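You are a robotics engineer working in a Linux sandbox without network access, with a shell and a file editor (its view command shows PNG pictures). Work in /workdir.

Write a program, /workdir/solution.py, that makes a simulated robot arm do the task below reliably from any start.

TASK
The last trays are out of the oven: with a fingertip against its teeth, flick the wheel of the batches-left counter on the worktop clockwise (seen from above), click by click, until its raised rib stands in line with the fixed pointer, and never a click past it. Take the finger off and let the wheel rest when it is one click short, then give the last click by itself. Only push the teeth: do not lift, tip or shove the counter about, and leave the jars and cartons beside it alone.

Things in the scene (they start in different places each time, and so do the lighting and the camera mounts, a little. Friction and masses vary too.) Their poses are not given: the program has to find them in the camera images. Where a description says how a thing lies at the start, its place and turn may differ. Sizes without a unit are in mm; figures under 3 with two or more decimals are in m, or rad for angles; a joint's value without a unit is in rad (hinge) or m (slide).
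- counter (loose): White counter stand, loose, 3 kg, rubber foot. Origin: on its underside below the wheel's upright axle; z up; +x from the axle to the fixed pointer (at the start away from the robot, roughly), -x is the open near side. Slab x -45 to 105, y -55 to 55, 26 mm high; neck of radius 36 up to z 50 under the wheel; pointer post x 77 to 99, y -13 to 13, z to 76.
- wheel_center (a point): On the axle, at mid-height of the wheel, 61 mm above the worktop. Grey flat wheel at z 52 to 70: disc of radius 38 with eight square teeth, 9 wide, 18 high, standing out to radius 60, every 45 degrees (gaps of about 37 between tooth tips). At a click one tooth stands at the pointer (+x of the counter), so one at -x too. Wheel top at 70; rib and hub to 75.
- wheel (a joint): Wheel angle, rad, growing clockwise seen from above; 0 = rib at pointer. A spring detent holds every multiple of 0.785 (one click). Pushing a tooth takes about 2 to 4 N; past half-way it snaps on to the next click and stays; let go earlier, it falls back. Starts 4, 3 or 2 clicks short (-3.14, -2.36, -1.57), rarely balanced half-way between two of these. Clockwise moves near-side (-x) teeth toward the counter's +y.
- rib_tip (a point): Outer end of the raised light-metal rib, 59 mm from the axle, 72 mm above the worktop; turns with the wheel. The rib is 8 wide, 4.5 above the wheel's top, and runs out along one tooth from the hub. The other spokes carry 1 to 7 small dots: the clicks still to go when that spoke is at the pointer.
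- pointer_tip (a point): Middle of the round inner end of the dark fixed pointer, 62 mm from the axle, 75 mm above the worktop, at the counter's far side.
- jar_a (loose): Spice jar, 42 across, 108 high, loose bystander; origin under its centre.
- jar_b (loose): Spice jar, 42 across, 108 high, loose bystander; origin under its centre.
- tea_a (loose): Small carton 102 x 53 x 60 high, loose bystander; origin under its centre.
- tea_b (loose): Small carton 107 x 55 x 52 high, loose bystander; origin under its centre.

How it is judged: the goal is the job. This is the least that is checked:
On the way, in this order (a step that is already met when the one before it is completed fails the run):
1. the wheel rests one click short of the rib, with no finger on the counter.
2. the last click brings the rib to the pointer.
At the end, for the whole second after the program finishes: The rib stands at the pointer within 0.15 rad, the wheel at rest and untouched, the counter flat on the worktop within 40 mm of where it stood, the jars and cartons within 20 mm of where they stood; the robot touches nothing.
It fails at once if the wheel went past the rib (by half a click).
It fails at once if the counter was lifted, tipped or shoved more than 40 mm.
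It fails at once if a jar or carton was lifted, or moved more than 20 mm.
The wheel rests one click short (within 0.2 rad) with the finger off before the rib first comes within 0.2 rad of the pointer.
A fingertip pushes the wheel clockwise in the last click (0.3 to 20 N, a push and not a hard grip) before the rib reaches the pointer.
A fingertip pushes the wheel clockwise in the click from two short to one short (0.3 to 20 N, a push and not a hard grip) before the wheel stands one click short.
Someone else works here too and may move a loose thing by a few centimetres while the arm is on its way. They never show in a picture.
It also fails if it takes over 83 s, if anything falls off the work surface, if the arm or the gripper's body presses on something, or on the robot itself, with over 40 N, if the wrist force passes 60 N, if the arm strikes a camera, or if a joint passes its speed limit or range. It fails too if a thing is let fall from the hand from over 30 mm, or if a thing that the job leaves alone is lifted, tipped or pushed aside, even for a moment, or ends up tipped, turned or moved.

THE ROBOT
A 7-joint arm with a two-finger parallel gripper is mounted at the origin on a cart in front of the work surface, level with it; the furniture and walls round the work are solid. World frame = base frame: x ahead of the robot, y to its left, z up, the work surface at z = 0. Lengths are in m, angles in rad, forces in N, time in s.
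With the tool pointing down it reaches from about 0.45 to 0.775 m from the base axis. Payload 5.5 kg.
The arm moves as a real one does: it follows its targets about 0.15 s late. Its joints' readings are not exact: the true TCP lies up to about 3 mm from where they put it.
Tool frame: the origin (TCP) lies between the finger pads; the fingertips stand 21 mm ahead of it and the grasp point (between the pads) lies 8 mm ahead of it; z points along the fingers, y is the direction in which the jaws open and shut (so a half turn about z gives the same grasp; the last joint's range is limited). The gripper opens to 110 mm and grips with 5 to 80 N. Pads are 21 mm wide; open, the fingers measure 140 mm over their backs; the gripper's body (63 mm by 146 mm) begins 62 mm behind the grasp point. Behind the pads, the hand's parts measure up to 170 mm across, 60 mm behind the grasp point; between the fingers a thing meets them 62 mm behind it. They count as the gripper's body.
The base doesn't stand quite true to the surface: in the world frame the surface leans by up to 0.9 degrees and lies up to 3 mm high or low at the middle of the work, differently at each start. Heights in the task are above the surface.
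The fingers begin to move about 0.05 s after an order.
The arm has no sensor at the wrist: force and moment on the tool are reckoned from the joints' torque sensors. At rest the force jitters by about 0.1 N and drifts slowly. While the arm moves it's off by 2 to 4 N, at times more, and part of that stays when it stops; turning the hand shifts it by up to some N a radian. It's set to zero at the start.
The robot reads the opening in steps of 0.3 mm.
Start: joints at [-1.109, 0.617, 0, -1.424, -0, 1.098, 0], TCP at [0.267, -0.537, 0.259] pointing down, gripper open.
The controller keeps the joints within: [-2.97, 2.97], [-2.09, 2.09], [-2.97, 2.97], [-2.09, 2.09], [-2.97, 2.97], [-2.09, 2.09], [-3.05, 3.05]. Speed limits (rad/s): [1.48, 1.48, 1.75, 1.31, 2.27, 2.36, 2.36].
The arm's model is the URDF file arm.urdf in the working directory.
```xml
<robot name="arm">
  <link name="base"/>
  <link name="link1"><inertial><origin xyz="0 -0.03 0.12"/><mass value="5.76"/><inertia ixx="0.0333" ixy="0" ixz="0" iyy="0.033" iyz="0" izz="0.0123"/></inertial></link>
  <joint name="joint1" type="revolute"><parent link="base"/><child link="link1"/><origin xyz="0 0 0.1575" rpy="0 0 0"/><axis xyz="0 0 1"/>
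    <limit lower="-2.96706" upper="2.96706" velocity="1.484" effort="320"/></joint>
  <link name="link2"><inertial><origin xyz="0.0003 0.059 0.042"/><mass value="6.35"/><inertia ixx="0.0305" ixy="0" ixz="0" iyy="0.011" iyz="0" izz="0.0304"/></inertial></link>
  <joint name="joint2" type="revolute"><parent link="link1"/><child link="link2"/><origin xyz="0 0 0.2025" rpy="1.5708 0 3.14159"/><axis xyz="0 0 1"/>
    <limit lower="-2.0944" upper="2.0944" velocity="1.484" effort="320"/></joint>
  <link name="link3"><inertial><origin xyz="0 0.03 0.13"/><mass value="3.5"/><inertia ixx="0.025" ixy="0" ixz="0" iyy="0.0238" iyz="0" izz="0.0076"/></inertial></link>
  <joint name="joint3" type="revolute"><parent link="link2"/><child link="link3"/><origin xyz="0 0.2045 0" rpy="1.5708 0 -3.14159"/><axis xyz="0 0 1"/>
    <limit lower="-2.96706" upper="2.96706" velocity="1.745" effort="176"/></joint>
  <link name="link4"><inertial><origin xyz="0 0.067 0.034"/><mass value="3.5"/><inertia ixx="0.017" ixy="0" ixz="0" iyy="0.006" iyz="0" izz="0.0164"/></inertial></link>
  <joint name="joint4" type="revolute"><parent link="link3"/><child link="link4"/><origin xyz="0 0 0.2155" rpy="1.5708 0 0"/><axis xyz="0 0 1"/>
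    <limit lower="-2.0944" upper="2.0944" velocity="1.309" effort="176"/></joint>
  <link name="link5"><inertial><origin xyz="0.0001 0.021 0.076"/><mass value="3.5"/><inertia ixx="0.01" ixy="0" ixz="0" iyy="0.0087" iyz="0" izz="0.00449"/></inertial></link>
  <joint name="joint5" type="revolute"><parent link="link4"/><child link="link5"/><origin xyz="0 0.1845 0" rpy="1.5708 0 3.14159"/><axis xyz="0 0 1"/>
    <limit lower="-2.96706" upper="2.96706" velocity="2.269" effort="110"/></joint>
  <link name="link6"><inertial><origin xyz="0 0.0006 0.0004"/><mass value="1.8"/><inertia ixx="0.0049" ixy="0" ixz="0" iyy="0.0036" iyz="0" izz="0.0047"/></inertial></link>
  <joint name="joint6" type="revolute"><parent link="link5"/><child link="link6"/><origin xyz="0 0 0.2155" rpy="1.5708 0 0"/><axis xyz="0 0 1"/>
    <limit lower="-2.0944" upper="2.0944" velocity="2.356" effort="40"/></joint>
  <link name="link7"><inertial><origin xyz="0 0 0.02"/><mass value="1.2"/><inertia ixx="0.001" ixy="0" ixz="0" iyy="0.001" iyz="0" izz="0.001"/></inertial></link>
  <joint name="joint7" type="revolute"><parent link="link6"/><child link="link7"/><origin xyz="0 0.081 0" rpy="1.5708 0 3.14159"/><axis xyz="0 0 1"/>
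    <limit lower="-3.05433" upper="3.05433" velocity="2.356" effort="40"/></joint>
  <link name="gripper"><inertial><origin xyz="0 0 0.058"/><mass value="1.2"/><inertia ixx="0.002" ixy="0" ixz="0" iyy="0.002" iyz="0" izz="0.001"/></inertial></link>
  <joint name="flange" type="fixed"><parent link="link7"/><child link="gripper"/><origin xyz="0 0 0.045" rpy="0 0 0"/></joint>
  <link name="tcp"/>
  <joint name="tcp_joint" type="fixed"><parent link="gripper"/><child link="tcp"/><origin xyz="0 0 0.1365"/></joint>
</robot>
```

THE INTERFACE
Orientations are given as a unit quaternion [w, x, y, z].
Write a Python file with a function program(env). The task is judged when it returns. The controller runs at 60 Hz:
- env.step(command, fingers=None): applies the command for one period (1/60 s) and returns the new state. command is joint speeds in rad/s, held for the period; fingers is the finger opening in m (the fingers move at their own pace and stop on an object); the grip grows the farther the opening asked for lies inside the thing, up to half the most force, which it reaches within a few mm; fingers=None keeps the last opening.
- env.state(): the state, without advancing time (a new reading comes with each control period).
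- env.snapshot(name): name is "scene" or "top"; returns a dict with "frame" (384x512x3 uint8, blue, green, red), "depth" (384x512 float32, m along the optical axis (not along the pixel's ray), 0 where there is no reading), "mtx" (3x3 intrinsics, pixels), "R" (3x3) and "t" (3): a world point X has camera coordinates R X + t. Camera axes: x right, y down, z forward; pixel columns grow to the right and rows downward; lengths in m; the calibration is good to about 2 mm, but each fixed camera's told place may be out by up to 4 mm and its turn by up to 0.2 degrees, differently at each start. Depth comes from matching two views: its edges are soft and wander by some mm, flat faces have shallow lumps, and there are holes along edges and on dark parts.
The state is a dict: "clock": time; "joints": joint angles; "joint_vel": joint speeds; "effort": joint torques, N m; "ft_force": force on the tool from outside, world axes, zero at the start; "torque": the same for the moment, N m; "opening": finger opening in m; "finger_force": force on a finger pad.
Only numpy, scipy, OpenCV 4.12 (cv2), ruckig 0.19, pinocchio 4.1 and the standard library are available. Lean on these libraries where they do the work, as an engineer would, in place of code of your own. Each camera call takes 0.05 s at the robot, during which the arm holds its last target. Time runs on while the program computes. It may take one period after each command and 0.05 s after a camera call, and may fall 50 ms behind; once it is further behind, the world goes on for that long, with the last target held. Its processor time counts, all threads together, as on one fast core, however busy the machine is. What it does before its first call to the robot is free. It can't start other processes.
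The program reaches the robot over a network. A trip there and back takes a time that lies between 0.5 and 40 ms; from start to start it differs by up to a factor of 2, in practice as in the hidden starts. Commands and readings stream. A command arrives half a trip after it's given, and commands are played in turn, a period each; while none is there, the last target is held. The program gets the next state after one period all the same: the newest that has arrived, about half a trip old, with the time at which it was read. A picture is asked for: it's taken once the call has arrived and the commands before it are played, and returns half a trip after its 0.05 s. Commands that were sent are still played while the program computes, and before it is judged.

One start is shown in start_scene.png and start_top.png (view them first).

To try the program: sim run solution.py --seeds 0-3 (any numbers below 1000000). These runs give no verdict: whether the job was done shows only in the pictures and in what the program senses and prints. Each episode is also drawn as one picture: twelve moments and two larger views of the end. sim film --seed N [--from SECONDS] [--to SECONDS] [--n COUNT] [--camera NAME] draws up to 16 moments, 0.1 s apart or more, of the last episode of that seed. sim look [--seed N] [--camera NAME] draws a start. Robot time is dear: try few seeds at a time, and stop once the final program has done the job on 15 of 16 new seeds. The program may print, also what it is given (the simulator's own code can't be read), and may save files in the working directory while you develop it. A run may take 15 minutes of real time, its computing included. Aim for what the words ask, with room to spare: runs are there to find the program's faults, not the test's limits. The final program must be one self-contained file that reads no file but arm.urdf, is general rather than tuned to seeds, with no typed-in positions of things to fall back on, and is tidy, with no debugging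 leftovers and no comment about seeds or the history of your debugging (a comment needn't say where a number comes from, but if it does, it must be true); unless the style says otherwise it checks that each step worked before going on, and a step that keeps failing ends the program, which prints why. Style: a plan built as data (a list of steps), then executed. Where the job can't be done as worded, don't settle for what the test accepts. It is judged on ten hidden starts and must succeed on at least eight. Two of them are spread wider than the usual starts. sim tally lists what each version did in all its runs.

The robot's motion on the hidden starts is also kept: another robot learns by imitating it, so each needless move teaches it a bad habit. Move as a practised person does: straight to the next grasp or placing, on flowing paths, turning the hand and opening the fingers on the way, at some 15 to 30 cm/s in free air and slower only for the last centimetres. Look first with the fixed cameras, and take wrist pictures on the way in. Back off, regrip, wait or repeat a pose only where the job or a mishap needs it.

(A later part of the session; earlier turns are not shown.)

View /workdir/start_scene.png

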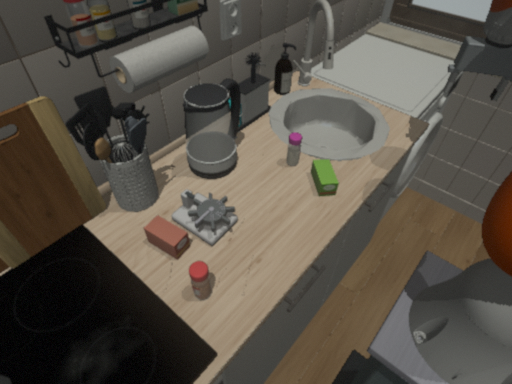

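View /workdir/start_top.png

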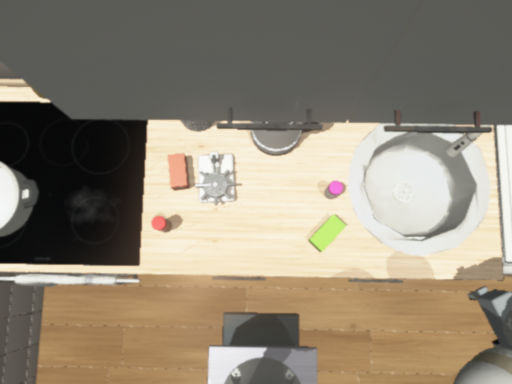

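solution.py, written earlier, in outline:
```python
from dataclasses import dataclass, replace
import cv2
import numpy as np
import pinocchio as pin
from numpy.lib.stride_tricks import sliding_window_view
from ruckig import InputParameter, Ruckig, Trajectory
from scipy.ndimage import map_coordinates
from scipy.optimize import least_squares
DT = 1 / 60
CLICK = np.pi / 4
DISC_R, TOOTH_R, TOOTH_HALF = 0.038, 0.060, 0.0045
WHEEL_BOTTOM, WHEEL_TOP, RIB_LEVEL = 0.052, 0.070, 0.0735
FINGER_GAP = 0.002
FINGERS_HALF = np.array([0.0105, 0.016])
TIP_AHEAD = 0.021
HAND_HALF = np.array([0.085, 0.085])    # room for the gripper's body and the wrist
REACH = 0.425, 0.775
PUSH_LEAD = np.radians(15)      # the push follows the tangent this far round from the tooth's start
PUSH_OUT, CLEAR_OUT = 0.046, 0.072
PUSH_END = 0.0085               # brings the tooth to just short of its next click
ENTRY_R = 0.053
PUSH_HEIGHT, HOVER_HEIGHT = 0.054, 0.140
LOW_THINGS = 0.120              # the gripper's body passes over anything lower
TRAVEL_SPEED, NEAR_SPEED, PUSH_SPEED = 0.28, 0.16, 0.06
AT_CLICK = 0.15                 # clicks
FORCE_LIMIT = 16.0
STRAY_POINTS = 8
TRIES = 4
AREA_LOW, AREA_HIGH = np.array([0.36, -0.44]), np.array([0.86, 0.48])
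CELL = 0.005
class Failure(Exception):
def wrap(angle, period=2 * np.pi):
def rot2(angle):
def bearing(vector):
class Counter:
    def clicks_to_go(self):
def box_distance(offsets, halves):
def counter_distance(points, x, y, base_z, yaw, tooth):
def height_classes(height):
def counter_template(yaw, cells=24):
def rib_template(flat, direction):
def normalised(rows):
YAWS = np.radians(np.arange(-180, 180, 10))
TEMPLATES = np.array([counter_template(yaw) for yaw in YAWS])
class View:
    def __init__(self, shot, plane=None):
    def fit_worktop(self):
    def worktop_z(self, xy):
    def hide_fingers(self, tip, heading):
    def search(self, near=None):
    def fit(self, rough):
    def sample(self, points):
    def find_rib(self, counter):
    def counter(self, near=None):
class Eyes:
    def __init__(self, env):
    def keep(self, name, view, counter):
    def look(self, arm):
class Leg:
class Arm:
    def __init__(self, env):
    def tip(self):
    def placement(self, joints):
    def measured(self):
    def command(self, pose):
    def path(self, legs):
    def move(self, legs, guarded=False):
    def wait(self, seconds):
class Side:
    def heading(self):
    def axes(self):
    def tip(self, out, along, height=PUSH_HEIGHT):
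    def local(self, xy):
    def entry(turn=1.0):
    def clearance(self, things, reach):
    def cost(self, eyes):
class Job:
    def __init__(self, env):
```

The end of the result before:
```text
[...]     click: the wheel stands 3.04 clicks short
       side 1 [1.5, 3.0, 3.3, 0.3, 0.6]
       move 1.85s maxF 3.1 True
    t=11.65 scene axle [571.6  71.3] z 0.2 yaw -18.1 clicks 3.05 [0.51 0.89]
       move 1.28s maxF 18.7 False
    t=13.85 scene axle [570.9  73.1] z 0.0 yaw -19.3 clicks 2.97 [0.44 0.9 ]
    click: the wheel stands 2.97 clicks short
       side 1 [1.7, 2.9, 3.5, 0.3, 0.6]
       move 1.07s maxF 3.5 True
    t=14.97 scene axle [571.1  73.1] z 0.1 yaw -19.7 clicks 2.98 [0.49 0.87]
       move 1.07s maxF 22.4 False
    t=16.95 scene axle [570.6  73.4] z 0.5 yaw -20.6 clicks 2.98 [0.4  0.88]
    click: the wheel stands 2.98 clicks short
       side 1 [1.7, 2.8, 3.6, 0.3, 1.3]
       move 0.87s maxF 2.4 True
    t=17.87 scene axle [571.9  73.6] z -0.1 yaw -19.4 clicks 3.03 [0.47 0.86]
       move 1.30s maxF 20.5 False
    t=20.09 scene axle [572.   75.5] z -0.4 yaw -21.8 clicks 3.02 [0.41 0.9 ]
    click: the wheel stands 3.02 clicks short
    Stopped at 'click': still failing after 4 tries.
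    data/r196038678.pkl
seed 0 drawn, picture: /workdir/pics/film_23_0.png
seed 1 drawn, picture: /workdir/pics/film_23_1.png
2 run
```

```bash
cd /workdir; cat > ana.py <<'E'
import pickle,sys,numpy as np,cv2
from solution import *
log,shots,sides=pickle.load(open(sys.argv[1],'rb'))
m=pin.buildModelFromUrdf('arm.urdf');D=m.createData();F=m.getFrameId('tcp')
def tip(st):
    pin.framesForwardKinematics(m,D,st['joints']);T=D.oMf[F];return T.translation+.021*T.rotation[:,2],bearing(T.rotation[:,1])
if len(sys.argv)>2:
  t0,t1=map(float,sys.argv[2:4]);c=View(shots[0][2]).counter();H=sides[int(sys.argv[4]) if len(sys.argv)>4 else 1];A=rot2(H)*(1,-1);F0=None
  for st in log[::3]:
    if t0<st['clock']<t1:
        if F0 is None:F0=st['ft_force']
        p,h=tip(st);f=st['ft_force']-F0
        print('%.2f'%st['clock'],(((p[:2]-c.axle)@A-(.016,0))*1e3).round(1),round(p[2]*1e3),np.r_[f[:2]@A,f[2]].round(1),round(st['finger_force'],1))
c=View(shots[0][2]).counter();ims=[]
for n,st,s in shots[:20]:
    p=s['mtx']@(s['R']@np.r_[c.axle,.07]+s['t']);u,v=(p[:2]/p[2]).astype(int)
    im=cv2.resize(s['frame'][v-50:v+50,u-50:u+50],None,fx=3,fy=3,interpolation=cv2.INTER_CUBIC);cv2.putText(im,'%.1f'%st['clock'],(5,20),0,.6,(0,0,255));ims.append(im)
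while len(ims)%5:ims.append(ims[0]*0)
cv2.imwrite('a.png',np.vstack([np.hstack(ims[i:i+5]) for i in range(0,len(ims),5)]))
E
python ana.py data/r554138563.pkl; cp a.png b.png; python ana.py data/r196038678.pkl 4.1 8.3
```

View /workdir/a.png

View /workdir/b.png

View /workdir/pics/film_23_1.png

```text
4.14 [ 72.6 -11.4] 55 [0. 0. 0.] 0.0
4.19 [ 72.5 -11.4] 54 [ 0.3 -0.4  0.4] 0.0
4.24 [ 72.3 -11.3] 54 [ 0.7 -0.4  0.4] 0.0
4.29 [ 71.5 -11.1] 54 [1.3 0.1 0.6] 0.0
4.34 [ 69.7 -10.9] 54 [2.2 0.4 0.1] 0.0
4.39 [ 66.6 -10.8] 54 [ 2.4  0.3 -0.1] 0.0
4.44 [ 62.6 -10.8] 54 [ 1.9 -0.7  0. ] 0.0
4.49 [ 58.1 -10.7] 54 [ 1.  -1.3  0.1] 0.0
4.54 [ 53.9 -10.7] 54 [ 0.5 -1.1 -0.2] 0.0
4.59 [ 50.5 -10.3] 54 [ 0.1 -1.3  0.3] 0.0
4.64 [48.3 -9.4] 53 [ 0.5 -2.1  1.1] 0.0
4.69 [47.1 -7.7] 53 [ 0.7 -1.5  0.8] 0.0
4.74 [46.4 -5.3] 53 [ 0.3 -1.2  0.7] 0.0
4.79 [46.1 -2.7] 53 [ 0.1 -1.1  1.3] 0.0
4.84 [45.9  0.2] 53 [-0.1 -1.4  1.8] 0.0
4.89 [45.8  3. ] 53 [ 0.3 -1.3  2. ] 0.0
4.94 [45.8  5.5] 54 [ 0.2 -1.1  1.5] 0.0
4.99 [45.9  7.2] 54 [ 0.2 -3.1  1.1] 0.8
5.04 [46.2  8. ] 54 [-1.1 -5.3  1.5] 1.5
5.09 [47.5  8.4] 54 [-1.1 -3.4  1.7] 0.7
5.14 [50.1  8.8] 54 [-1.9 -1.   2.2] 0.0
5.19 [53.7  9. ] 53 [-1.1 -0.8  2.2] 0.0
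5.24 [58.1  9. ] 53 [-0.8  0.   1.7] 0.0
5.29 [62.5  9. ] 53 [ 0.3 -0.2  1.4] 0.0
5.34 [66.2  8.6] 53 [0.7 0.5 1.7] 0.0
5.39 [68.7  7.4] 53 [0.8 0.7 1.7] 0.0
5.44 [70.   4.9] 54 [1.2 0.7 2.2] 0.0
5.49 [70.6  1. ] 54 [0.7 1.  1.4] 0.0
5.54 [70.9 -4.4] 54 [-0.3  0.4  1.3] 0.0
5.59 [ 71.  -10.9] 54 [0.8 0.7 1.3] 0.0
5.64 [ 71.  -17.8] 54 [ 1.1 -0.4  1. ] 0.0
5.69 [ 71.2 -24.4] 54 [ 0.7 -0.9  1.2] 0.0
5.74 [ 71.4 -29.9] 54 [ 0.8 -1.5  1.9] 0.0
5.79 [ 71.6 -34.1] 54 [ 0.9 -2.3  1.6] 0.0
5.89 [ 71.8 -38.4] 53 [ 1.  -1.1  1.1] 0.0
5.94 [ 71.8 -39.2] 53 [ 1.1 -0.4  1.4] 0.0
5.99 [ 71.7 -39.5] 53 [ 2.  -0.   1.3] 0.0
6.04 [ 71.  -39.6] 53 [ 2.1 -0.4  1.4] 0.0
6.09 [ 69.4 -39.8] 53 [ 2.1 -0.4  1.3] 0.0
6.14 [ 66.5 -39.9] 53 [ 2.6 -0.2  0.7] 0.0
6.19 [ 62.6 -39.9] 53 [ 2.3 -0.2  0.6] 0.0
6.24 [ 58.1 -40. ] 53 [ 1.4 -0.1  1.4] 0.0
6.29 [ 53.9 -39.9] 53 [0.9 0.4 0.6] 0.0
6.34 [ 50.5 -39.6] 53 [ 0.8 -0.2  0.5] 0.0
6.39 [ 48.3 -38.7] 53 [ 1.2 -0.6  1.2] 0.0
6.44 [ 47. -37.] 53 [ 0.7 -0.6  0.9] 0.0
6.49 [ 46.3 -34.6] 53 [ 0.4 -1.6  0.5] 0.0
6.54 [ 45.9 -32. ] 53 [ 4.6 -8.8  0.8] 3.8
6.59 [ 46.  -29.8] 53 [  7.6 -14.9   0.9] 5.8
6.64 [ 46. -27.] 53 [  7.8 -13.9   1.7] 5.7
6.69 [ 45.8 -24.1] 53 [  7.6 -13.3   2.2] 5.6
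6.74 [ 45.7 -21.1] 53 [  7.1 -13.6   1.8] 5.6
6.79 [ 45.6 -18.1] 53 [  5.6 -13.7   1.2] 5.8
6.84 [ 45.5 -15.1] 53 [  3.9 -12.9   0.5] 5.9
6.89 [ 45.4 -12.1] 53 [  2.5 -13.2   0.3] 6.0
6.94 [45.3 -9.1] 53 [ -0.2 -13.3  -0.2] 6.0
6.99 [45.1 -6.2] 53 [ -2.  -13.7  -0.6] 6.0
7.04 [45.1 -3.2] 53 [ -2.7 -14.4  -1.8] 6.2
7.09 [45.1 -0.3] 53 [ -2.9 -14.7  -2. ] 6.3
7.14 [45.1  2.5] 53 [ -3.1 -14.2  -1.7] 6.2
7.19 [45.1  4.8] 53 [ -3.8 -13.7  -2.2] 6.2
7.24 [45.2  6.4] 53 [ -6.1 -13.9  -3. ] 6.0
7.29 [45.7  7.2] 54 [ -8.9 -14.6  -1.6] 6.2
7.34 [46.8  7.4] 54 [ -8.  -15.3   0.2] 6.5
7.39 [47.2  7.6] 54 [ -6.6 -16.2   0.8] 6.7
7.44 [46.9  7.7] 54 [  2.  -16.    3.6] 7.4
7.49 [46.7  7.8] 54 [  8.  -15.2   7.1] 7.6
7.54 [46.6  7.4] 53 [ 11.  -12.2   8.6] 6.5
7.59 [46.4  6.5] 53 [ 7.8 -7.   4.3] 3.7
7.64 [45.9  5. ] 53 [ 1.5 -1.7  1.5] 0.7
7.69 [45.5  2.8] 53 [ 0.2 -0.4  1.1] 0.0
7.74 [45.3  0.2] 53 [ 0.1 -1.5  2. ] 0.0
7.79 [45.3 -2.1] 53 [-0.  -2.   1.8] 0.0
7.84 [45.3 -3.4] 54 [ 0.  -1.2  1.1] 0.0
7.89 [45.3 -4.1] 54 [ 0.1 -1.6  0.4] 0.0
7.94 [45.4 -4.4] 57 [ 0.2 -1.9  0.3] 0.0
7.99 [45.3 -4.6] 60 [-0.3 -2.3  0.5] 0.0
8.04 [45.3 -4.7] 65 [ 0.5 -1.8  0.4] 0.0
8.09 [45.3 -4.8] 71 [ 0.2 -1.   0.9] 0.0
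8.14 [45.2 -4.8] 78 [-0.8 -0.7  1.1] 0.0
8.19 [45.2 -4.9] 86 [-0.5 -0.8  0.8] 0.0
8.24 [45.1 -4.9] 94 [0.2 0.1 0.3] 0.0
8.29 [45.1 -4.9] 102 [ 1.2 -1.1  1.5] 0.0
```

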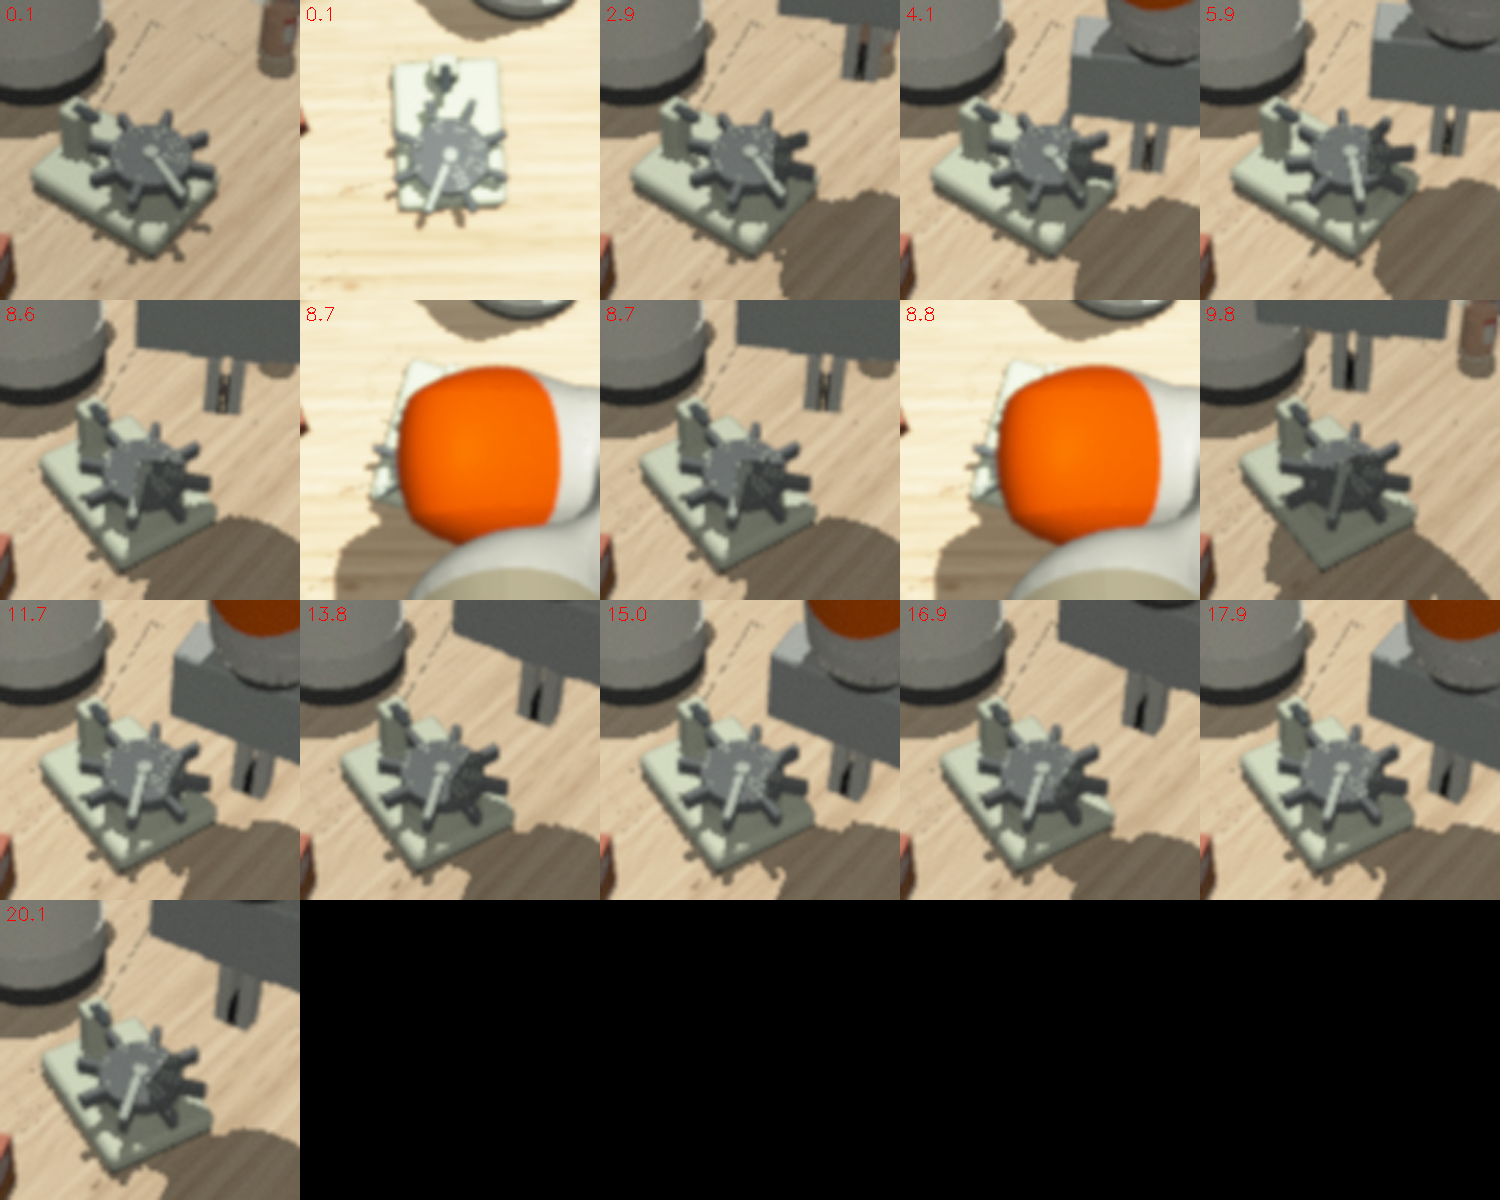

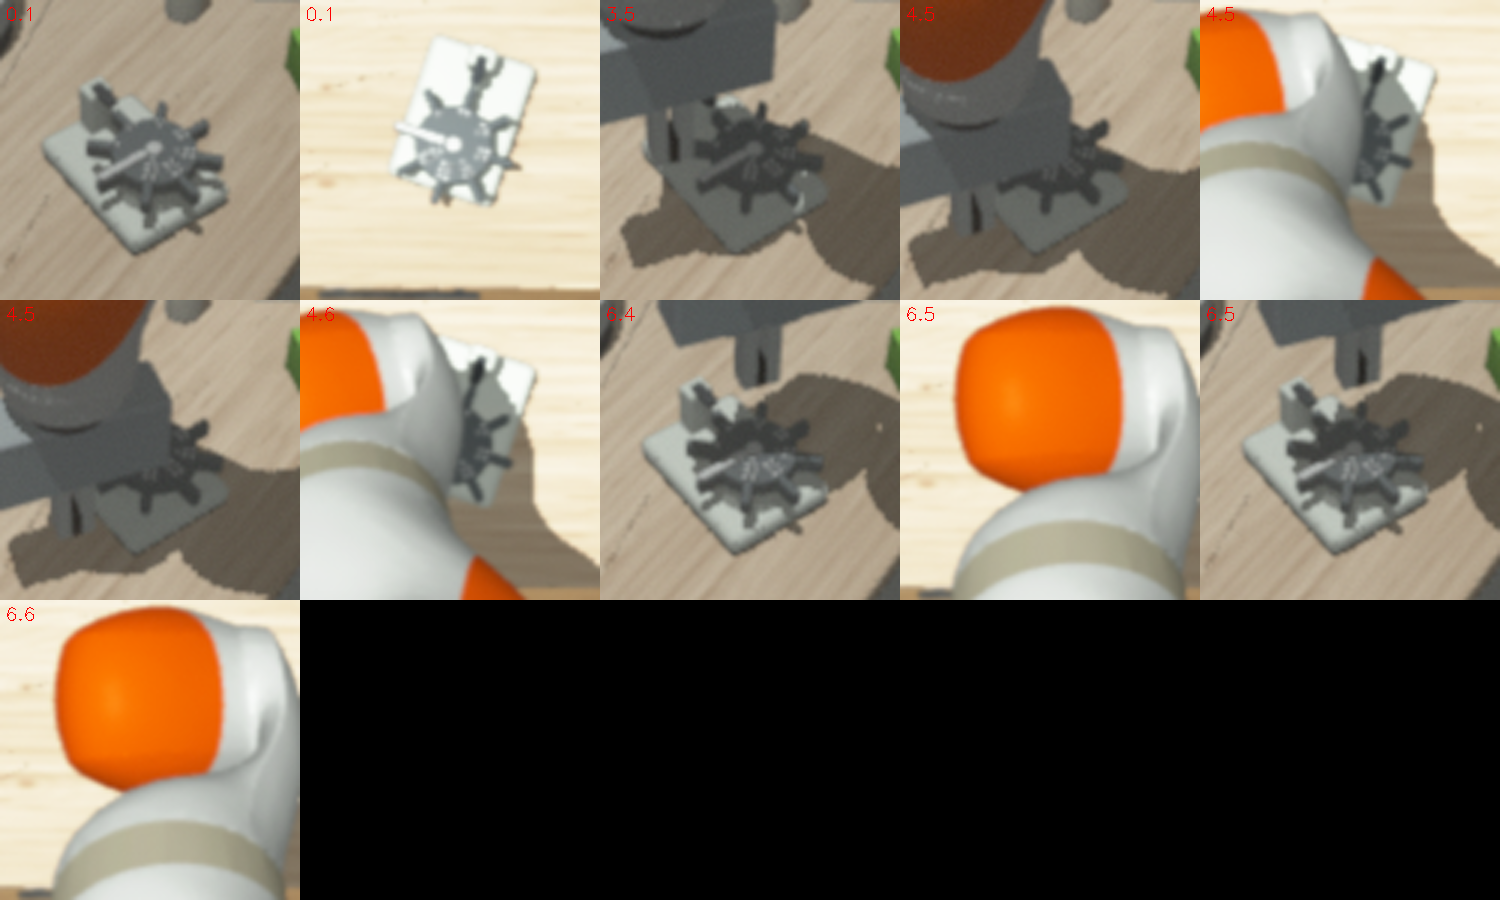

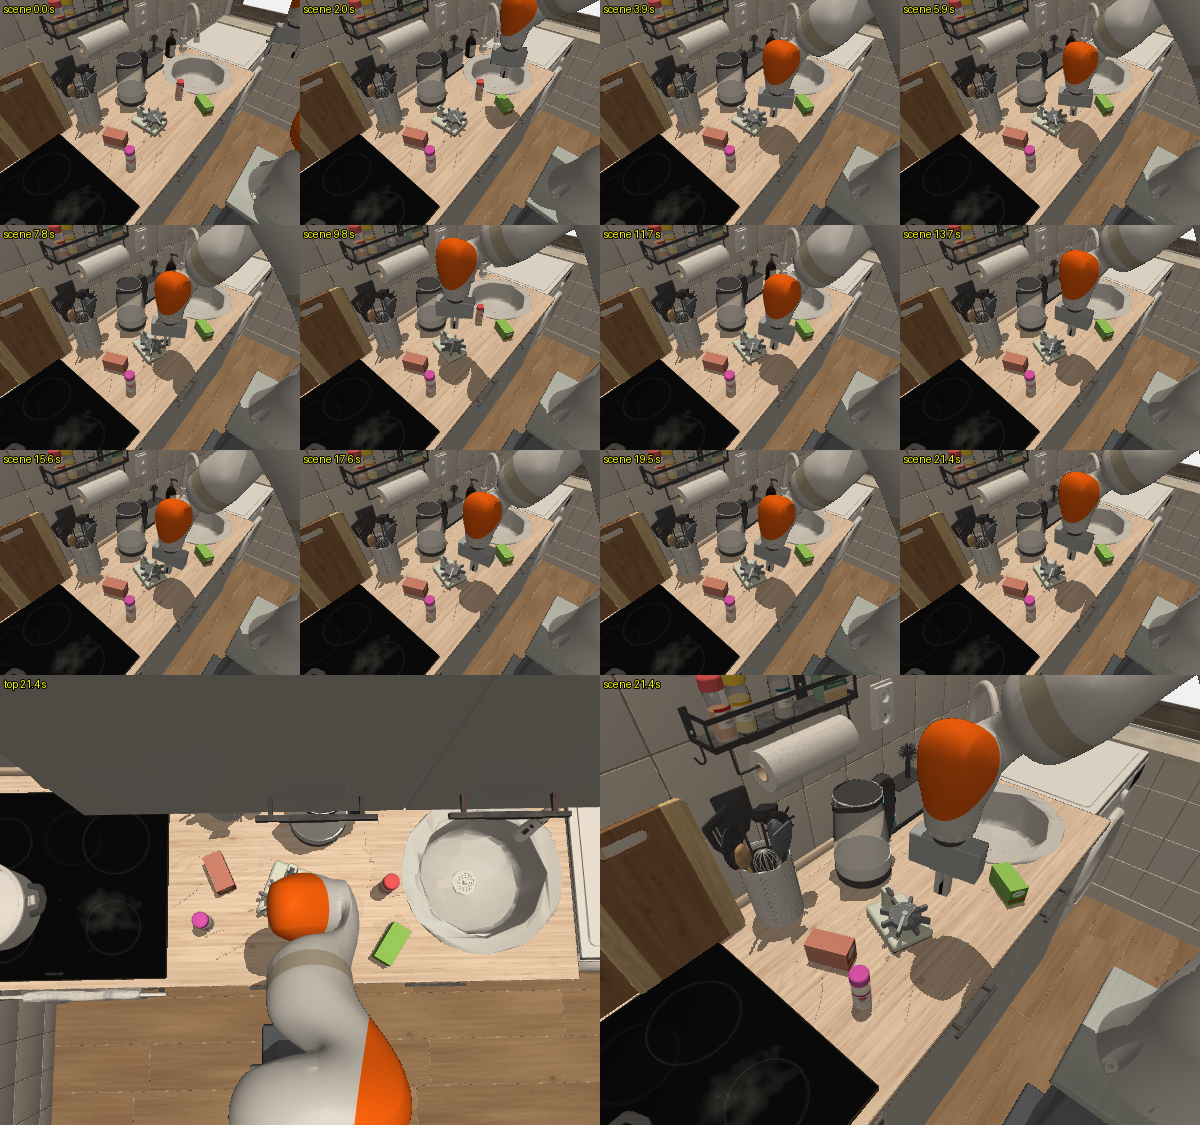

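```bash
cd /workdir; python ana.py data/r196038678.pkl 12 13.2 2; echo; python ana.py data/r196038678.pkl 15.3 16.3 3; sim film --seed 1 --from 6.3 --to 7.8 --n 12; sim look --seed 1 --camera x
```

```text
12.05 [ 71.7 -22.3] 54 [0. 0. 0.] 0.0
12.10 [ 68.3 -22.6] 54 [-0.3  0.2 -0.1] 0.0
12.15 [ 64.  -22.8] 54 [-1.   0.3 -0.1] 0.0
12.20 [ 59.5 -22.8] 54 [-1.7  1.  -0.4] 0.0
12.25 [ 55.5 -22.8] 54 [-2.   0.9  0.1] 0.0
12.30 [ 52.5 -22.4] 54 [-2.   0.5  1.2] 0.0
12.35 [ 50.6 -21.3] 54 [-1.6 -0.3  0.5] 0.0
12.40 [ 49.6 -19.3] 54 [-1.2 -0.1  0.6] 0.0
12.45 [ 49.  -16.9] 54 [-0.9  0.4  1. ] 0.0
12.50 [ 48.8 -14.4] 54 [  6.4 -10.3   2.5] 5.3
12.55 [ 49.  -12.1] 54 [  7.2 -13.7   3.9] 6.3
12.60 [48.9 -9.8] 54 [  7.8 -10.    4.4] 6.1
12.65 [48.9 -9.3] 54 [ 7.6 -9.6  4.2] 5.8
12.70 [ 48.8 -10.3] 54 [ 3.7 -4.1  2.8] 3.1
12.75 [ 48.5 -11.9] 54 [-0.6  2.9  1.4] 0.0
12.80 [ 48.4 -14.2] 54 [-0.7  2.7  0.8] 0.0
12.85 [ 48.5 -16.8] 54 [-1.8  2.2  0.8] 0.0
12.90 [ 48.8 -19.2] 54 [-2.6  1.6  0.2] 0.0
12.95 [ 49.9 -20.9] 54 [-2.5  1.4  0.4] 0.0
13.00 [ 51.8 -21.9] 54 [-1.6  0.4  0.5] 0.0
13.05 [ 53.6 -22.4] 54 [-1.1  1.   0.4] 0.0
13.10 [ 54.6 -22.6] 55 [-1.4  1.2 -0.4] 0.0
13.15 [ 55.2 -22.8] 56 [-1.2  0.9 -0.8] 0.0

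15.35 [ 61.6 -16.9] 54 [0. 0. 0.] 0.0
15.40 [ 57.4 -16.9] 54 [-0.6  0.3  0. ] 0.0
15.45 [ 54.1 -16.6] 54 [-1.1 -0.8  0.4] 0.0
15.50 [ 51.8 -15.8] 54 [-1.  -1.4  0.1] 0.0
15.55 [ 50.6 -14.1] 54 [-0.2 -0.7 -0.1] 0.0
15.60 [ 50.1 -11.9] 54 [  8.1 -10.1   1.1] 4.8
15.65 [50.2 -9.8] 54 [-0.1 -5.4 -1.4] 1.6
15.70 [49.4 -7.2] 54 [ 0.9 -0.4 -0.1] 0.9
15.75 [49.2 -6.5] 54 [ 1.1 -0.1 -0.4] 1.2
15.80 [49.1 -7.7] 54 [-0.6  0.1 -0.5] 0.4
15.85 [49.  -9.7] 54 [-0.4 -0.1 -0.1] 0.6
15.90 [ 49.2 -12.1] 54 [-0.1 -0.1 -1. ] 0.6
15.95 [ 49.7 -14.1] 54 [ 0.4  0.3 -0.2] 0.0
16.00 [ 51.1 -15.4] 54 [0.1 0.  0.3] 0.0
16.05 [ 53.6 -16.2] 54 [-0.   0.4  0.5] 0.0
16.10 [ 57.1 -16.6] 54 [ 1.4 -0.5  0.9] 0.0
16.15 [ 60.  -16.7] 54 [ 1.4 -0.5 -0.2] 0.0
16.20 [ 61.6 -16.8] 55 [ 1.4 -0.1 -0.3] 0.0
16.25 [ 62.5 -16.8] 56 [ 1.   0.2 -0.7] 0.0
picture: /workdir/pics/part_0_1.png
refused: cameras: scene, top
```

View /workdir/pics/part_0_1.png

```bash
cd /workdir; python - <<'E'
import pickle,numpy as np
log,shots,sides=pickle.load(open('data/r196038678.pkl','rb'))
for a,b in((4.55,4.75),(6.45,6.7),(15.5,15.8),(18.3,18.8)):
  F0=None
  for st in log:
    if a<st['clock']<b:
        if F0 is None:F0=st['ft_force'];M0=st['torque']
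        print('%.3f'%st['clock'],(st['ft_force']-F0).round(1),(st['torque']-M0).round(2),round(st['finger_force'],1),st['opening'])
  print()
E
```

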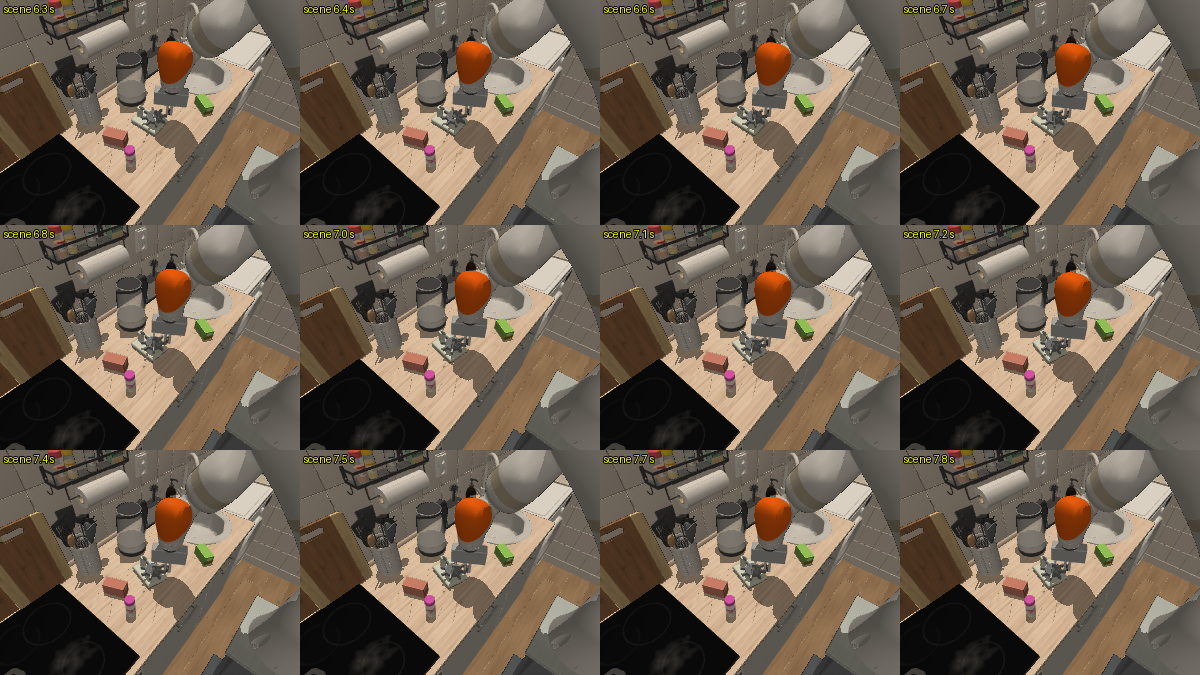

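```text
4.558 [0. 0. 0.] [0. 0. 0.] 0.0 0.002052
4.575 [ 0.7 -0.2  0.3] [ 0.02 -0.02 -0.04] 0.0 0.002052
4.592 [ 0.  -0.4  0.3] [0.02 0.   0.01] 0.0 0.002052
4.608 [-0.  -0.6  0.9] [0.06 0.02 0.02] 0.0 0.002052
4.625 [ 0.1 -1.5  0.8] [-0.12  0.05  0.02] 0.4 0.002052
4.642 [ 0.  -1.3  1.1] [0.03 0.01 0.02] 0.0 0.002052
4.658 [-0.4 -1.8  0.8] [-0.13  0.08  0.03] 0.4 0.002052
4.675 [-0.3 -1.1  0.8] [0.03 0.04 0.  ] 0.0 0.002052
4.692 [-0.4 -0.9  0.8] [0.03 0.05 0.01] 0.0 0.002052
4.708 [-0.3 -1.2  0.4] [-0.07  0.06 -0.02] 0.2 0.002052
4.725 [-0.5 -0.7  0.5] [ 0.02  0.05 -0.01] 0.0 0.002052
4.742 [-0.2 -0.5  0.7] [ 0.03  0.05 -0.04] 0.0 0.002052

6.458 [0. 0. 0.] [0. 0. 0.] 0.0 0.002052
6.475 [ 0.8 -0.2 -0.2] [-0.03 -0.01 -0.04] 0.0 0.002052
6.492 [ 0.9 -0.5 -0.1] [-0.01 -0.01 -0.07] 0.0 0.002052
6.508 [ 0.9 -0.5  0.1] [-0.    0.01 -0.08] 0.0 0.002052
6.525 [ 1.3 -4.6  0.2] [-0.88 -0.03 -0.06] 2.0 0.002052
6.542 [ 1.3 -8.9  0.1] [-1.8  -0.03 -0.08] 3.8 0.002052
6.558 [  1.5 -13.4   0.1] [-2.71 -0.02 -0.1 ] 5.5 0.002052
6.575 [  1.3 -16.9   0. ] [-3.3  -0.05 -0.11] 6.6 0.002052
6.592 [  2.  -15.6   0.2] [-2.89 -0.09 -0.11] 5.8 0.002052
6.608 [  1.4 -14.3   0.3] [-2.72  0.02 -0.1 ] 5.3 0.002052
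6.625 [  1.2 -15.    0.9] [-2.87  0.06 -0.11] 5.7 0.002052
6.642 [  1.4 -14.9   1. ] [-2.85  0.05 -0.13] 5.7 0.002052
6.658 [  1.6 -13.8   0.8] [-2.67 -0.07 -0.12] 5.5 0.002052
6.675 [  1.2 -14.3   1.1] [-2.75  0.02 -0.1 ] 5.6 0.002052
6.692 [  1.2 -14.3   1.5] [-2.73 -0.01 -0.09] 5.6 0.002052

15.517 [0. 0. 0.] [0. 0. 0.] 0.0 0.002052
15.533 [-0.1  0.3 -0.1] [-0. -0. -0.] 0.0 0.002052
15.550 [-0.4  0.4 -0.1] [0.   0.02 0.02] 0.0 0.002052
15.567 [-0.3 -0.  -0.3] [-0.17  0.08  0.  ] 0.5 0.002052
15.583 [-4.1 -5.6  0.3] [-1.21  0.73  0.03] 2.9 0.002052
15.600 [ -6.8 -10.3   1.2] [-2.08  1.24  0.03] 4.8 0.002052
15.617 [ -9.3 -14.4   2. ] [-2.84  1.64  0.07] 6.6 0.002052
15.633 [-10.7 -18.2   2.9] [-3.49  1.86  0.05] 8.1 0.002052
15.650 [ 0.4 -4.2 -1.3] [-0.76 -0.02  0.01] 1.6 0.002052
15.667 [-2.5 -0.3  0.1] [-0.19  0.23  0.01] 0.6 0.002052
15.683 [-3.3 -1.9 -0.1] [-0.91  0.48  0.04] 2.4 0.002052
15.700 [-1.5  0.5 -0. ] [-0.23  0.16  0.05] 0.9 0.002052
15.717 [-1.9  1.  -0.2] [-0.2   0.19  0.04] 0.8 0.002052
15.733 [-1.9  2.  -0. ] [-0.03  0.14  0.06] 0.4 0.002052
15.750 [-1.8  0.8 -0.3] [-0.3   0.08  0.06] 1.2 0.002052
15.767 [-1.5  0.6 -0.5] [-0.16  0.1   0.06] 0.5 0.002052
15.783 [-1.2  1.9 -1.1] [-0.06 -0.09  0.05] 0.6 0.002052

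18.317 [0. 0. 0.] [0. 0. 0.] 0.0 0.002052
18.333 [-0.2  0.1  0.2] [ 0.02 -0.    0.03] 0.0 0.002052
18.350 [0.1 0.7 0.5] [ 0.04 -0.02  0.03] 0.0 0.002052
18.367 [0.1 0.7 0.3] [ 0.02 -0.03  0.04] 0.0 0.002052
18.383 [0.1 0.9 0.5] [ 0.06 -0.04  0.03] 0.0 0.002052
18.400 [0.7 0.9 0.2] [ 0.04 -0.05  0.04] 0.0 0.002052
18.417 [ 0.4  1.1 -0. ] [ 0.04 -0.06  0.06] 0.0 0.002052
18.433 [ 0.5  1.  -0.4] [ 0.   -0.07  0.07] 0.0 0.002052
18.450 [ 0.3  0.8 -0.3] [ 0.01 -0.07  0.1 ] 0.0 0.002052
18.467 [ 1.   0.5 -0.1] [-0.   -0.1   0.06] 0.0 0.002052
18.483 [ 1.2  0.7 -0.2] [ 0.   -0.1   0.06] 0.0 0.002052
18.500 [ 1.1  0.8 -0.3] [-0.03 -0.11  0.08] 0.0 0.002052
18.517 [ 1.5  0.8 -0.3] [-0.02 -0.12  0.05] 0.0 0.002052
18.533 [ 1.5  0.5 -0. ] [-0.01 -0.12  0.06] 0.0 0.002052
18.550 [ 1.5  0.3 -0.4] [-0.05 -0.12  0.05] 0.0 0.002052
18.567 [ 1.3 -0.  -0.5] [-0.08 -0.11  0.05] 0.0 0.002052
18.583 [ 1.6  0.2 -0.9] [-0.1  -0.1   0.02] 0.0 0.002052
18.600 [ 1.4  0.2 -0.8] [-0.07 -0.1   0.01] 0.0 0.002052
18.617 [ 1.5  0.3 -0.7] [-0.06 -0.08  0.03] 0.0 0.002052
18.633 [ 1.6  0.4 -0.5] [-0.05 -0.09 -0.01] 0.0 0.002052
18.650 [ 1.7  0.3 -0.4] [-0.04 -0.1  -0.03] 0.0 0.002052
18.667 [ 2.1  0.1 -0.5] [-0.04 -0.1  -0.07] 0.0 0.002052
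18.683 [ 1.9  0.3 -0.5] [-0.04 -0.08 -0.06] 0.0 0.002052
18.700 [ 0.9 -1.9  0. ] [-0.62  0.14 -0.04] 1.4 0.002052
18.717 [-1.1 -7.4 -0.1] [-1.56  0.54 -0.04] 3.2 0.002052
18.733 [ -3.3 -12.    0.2] [-2.41  0.92 -0.03] 5.0 0.002052
18.750 [ -4.2 -16.1   1.1] [-3.18  1.12 -0.07] 6.7 0.002052
18.767 [ -4.  -17.3   1.3] [-3.39  1.01 -0.06] 7.2 0.002052
18.783 [ -4.1 -15.7   1.5] [-3.09  0.95 -0.02] 6.5 0.002052
```

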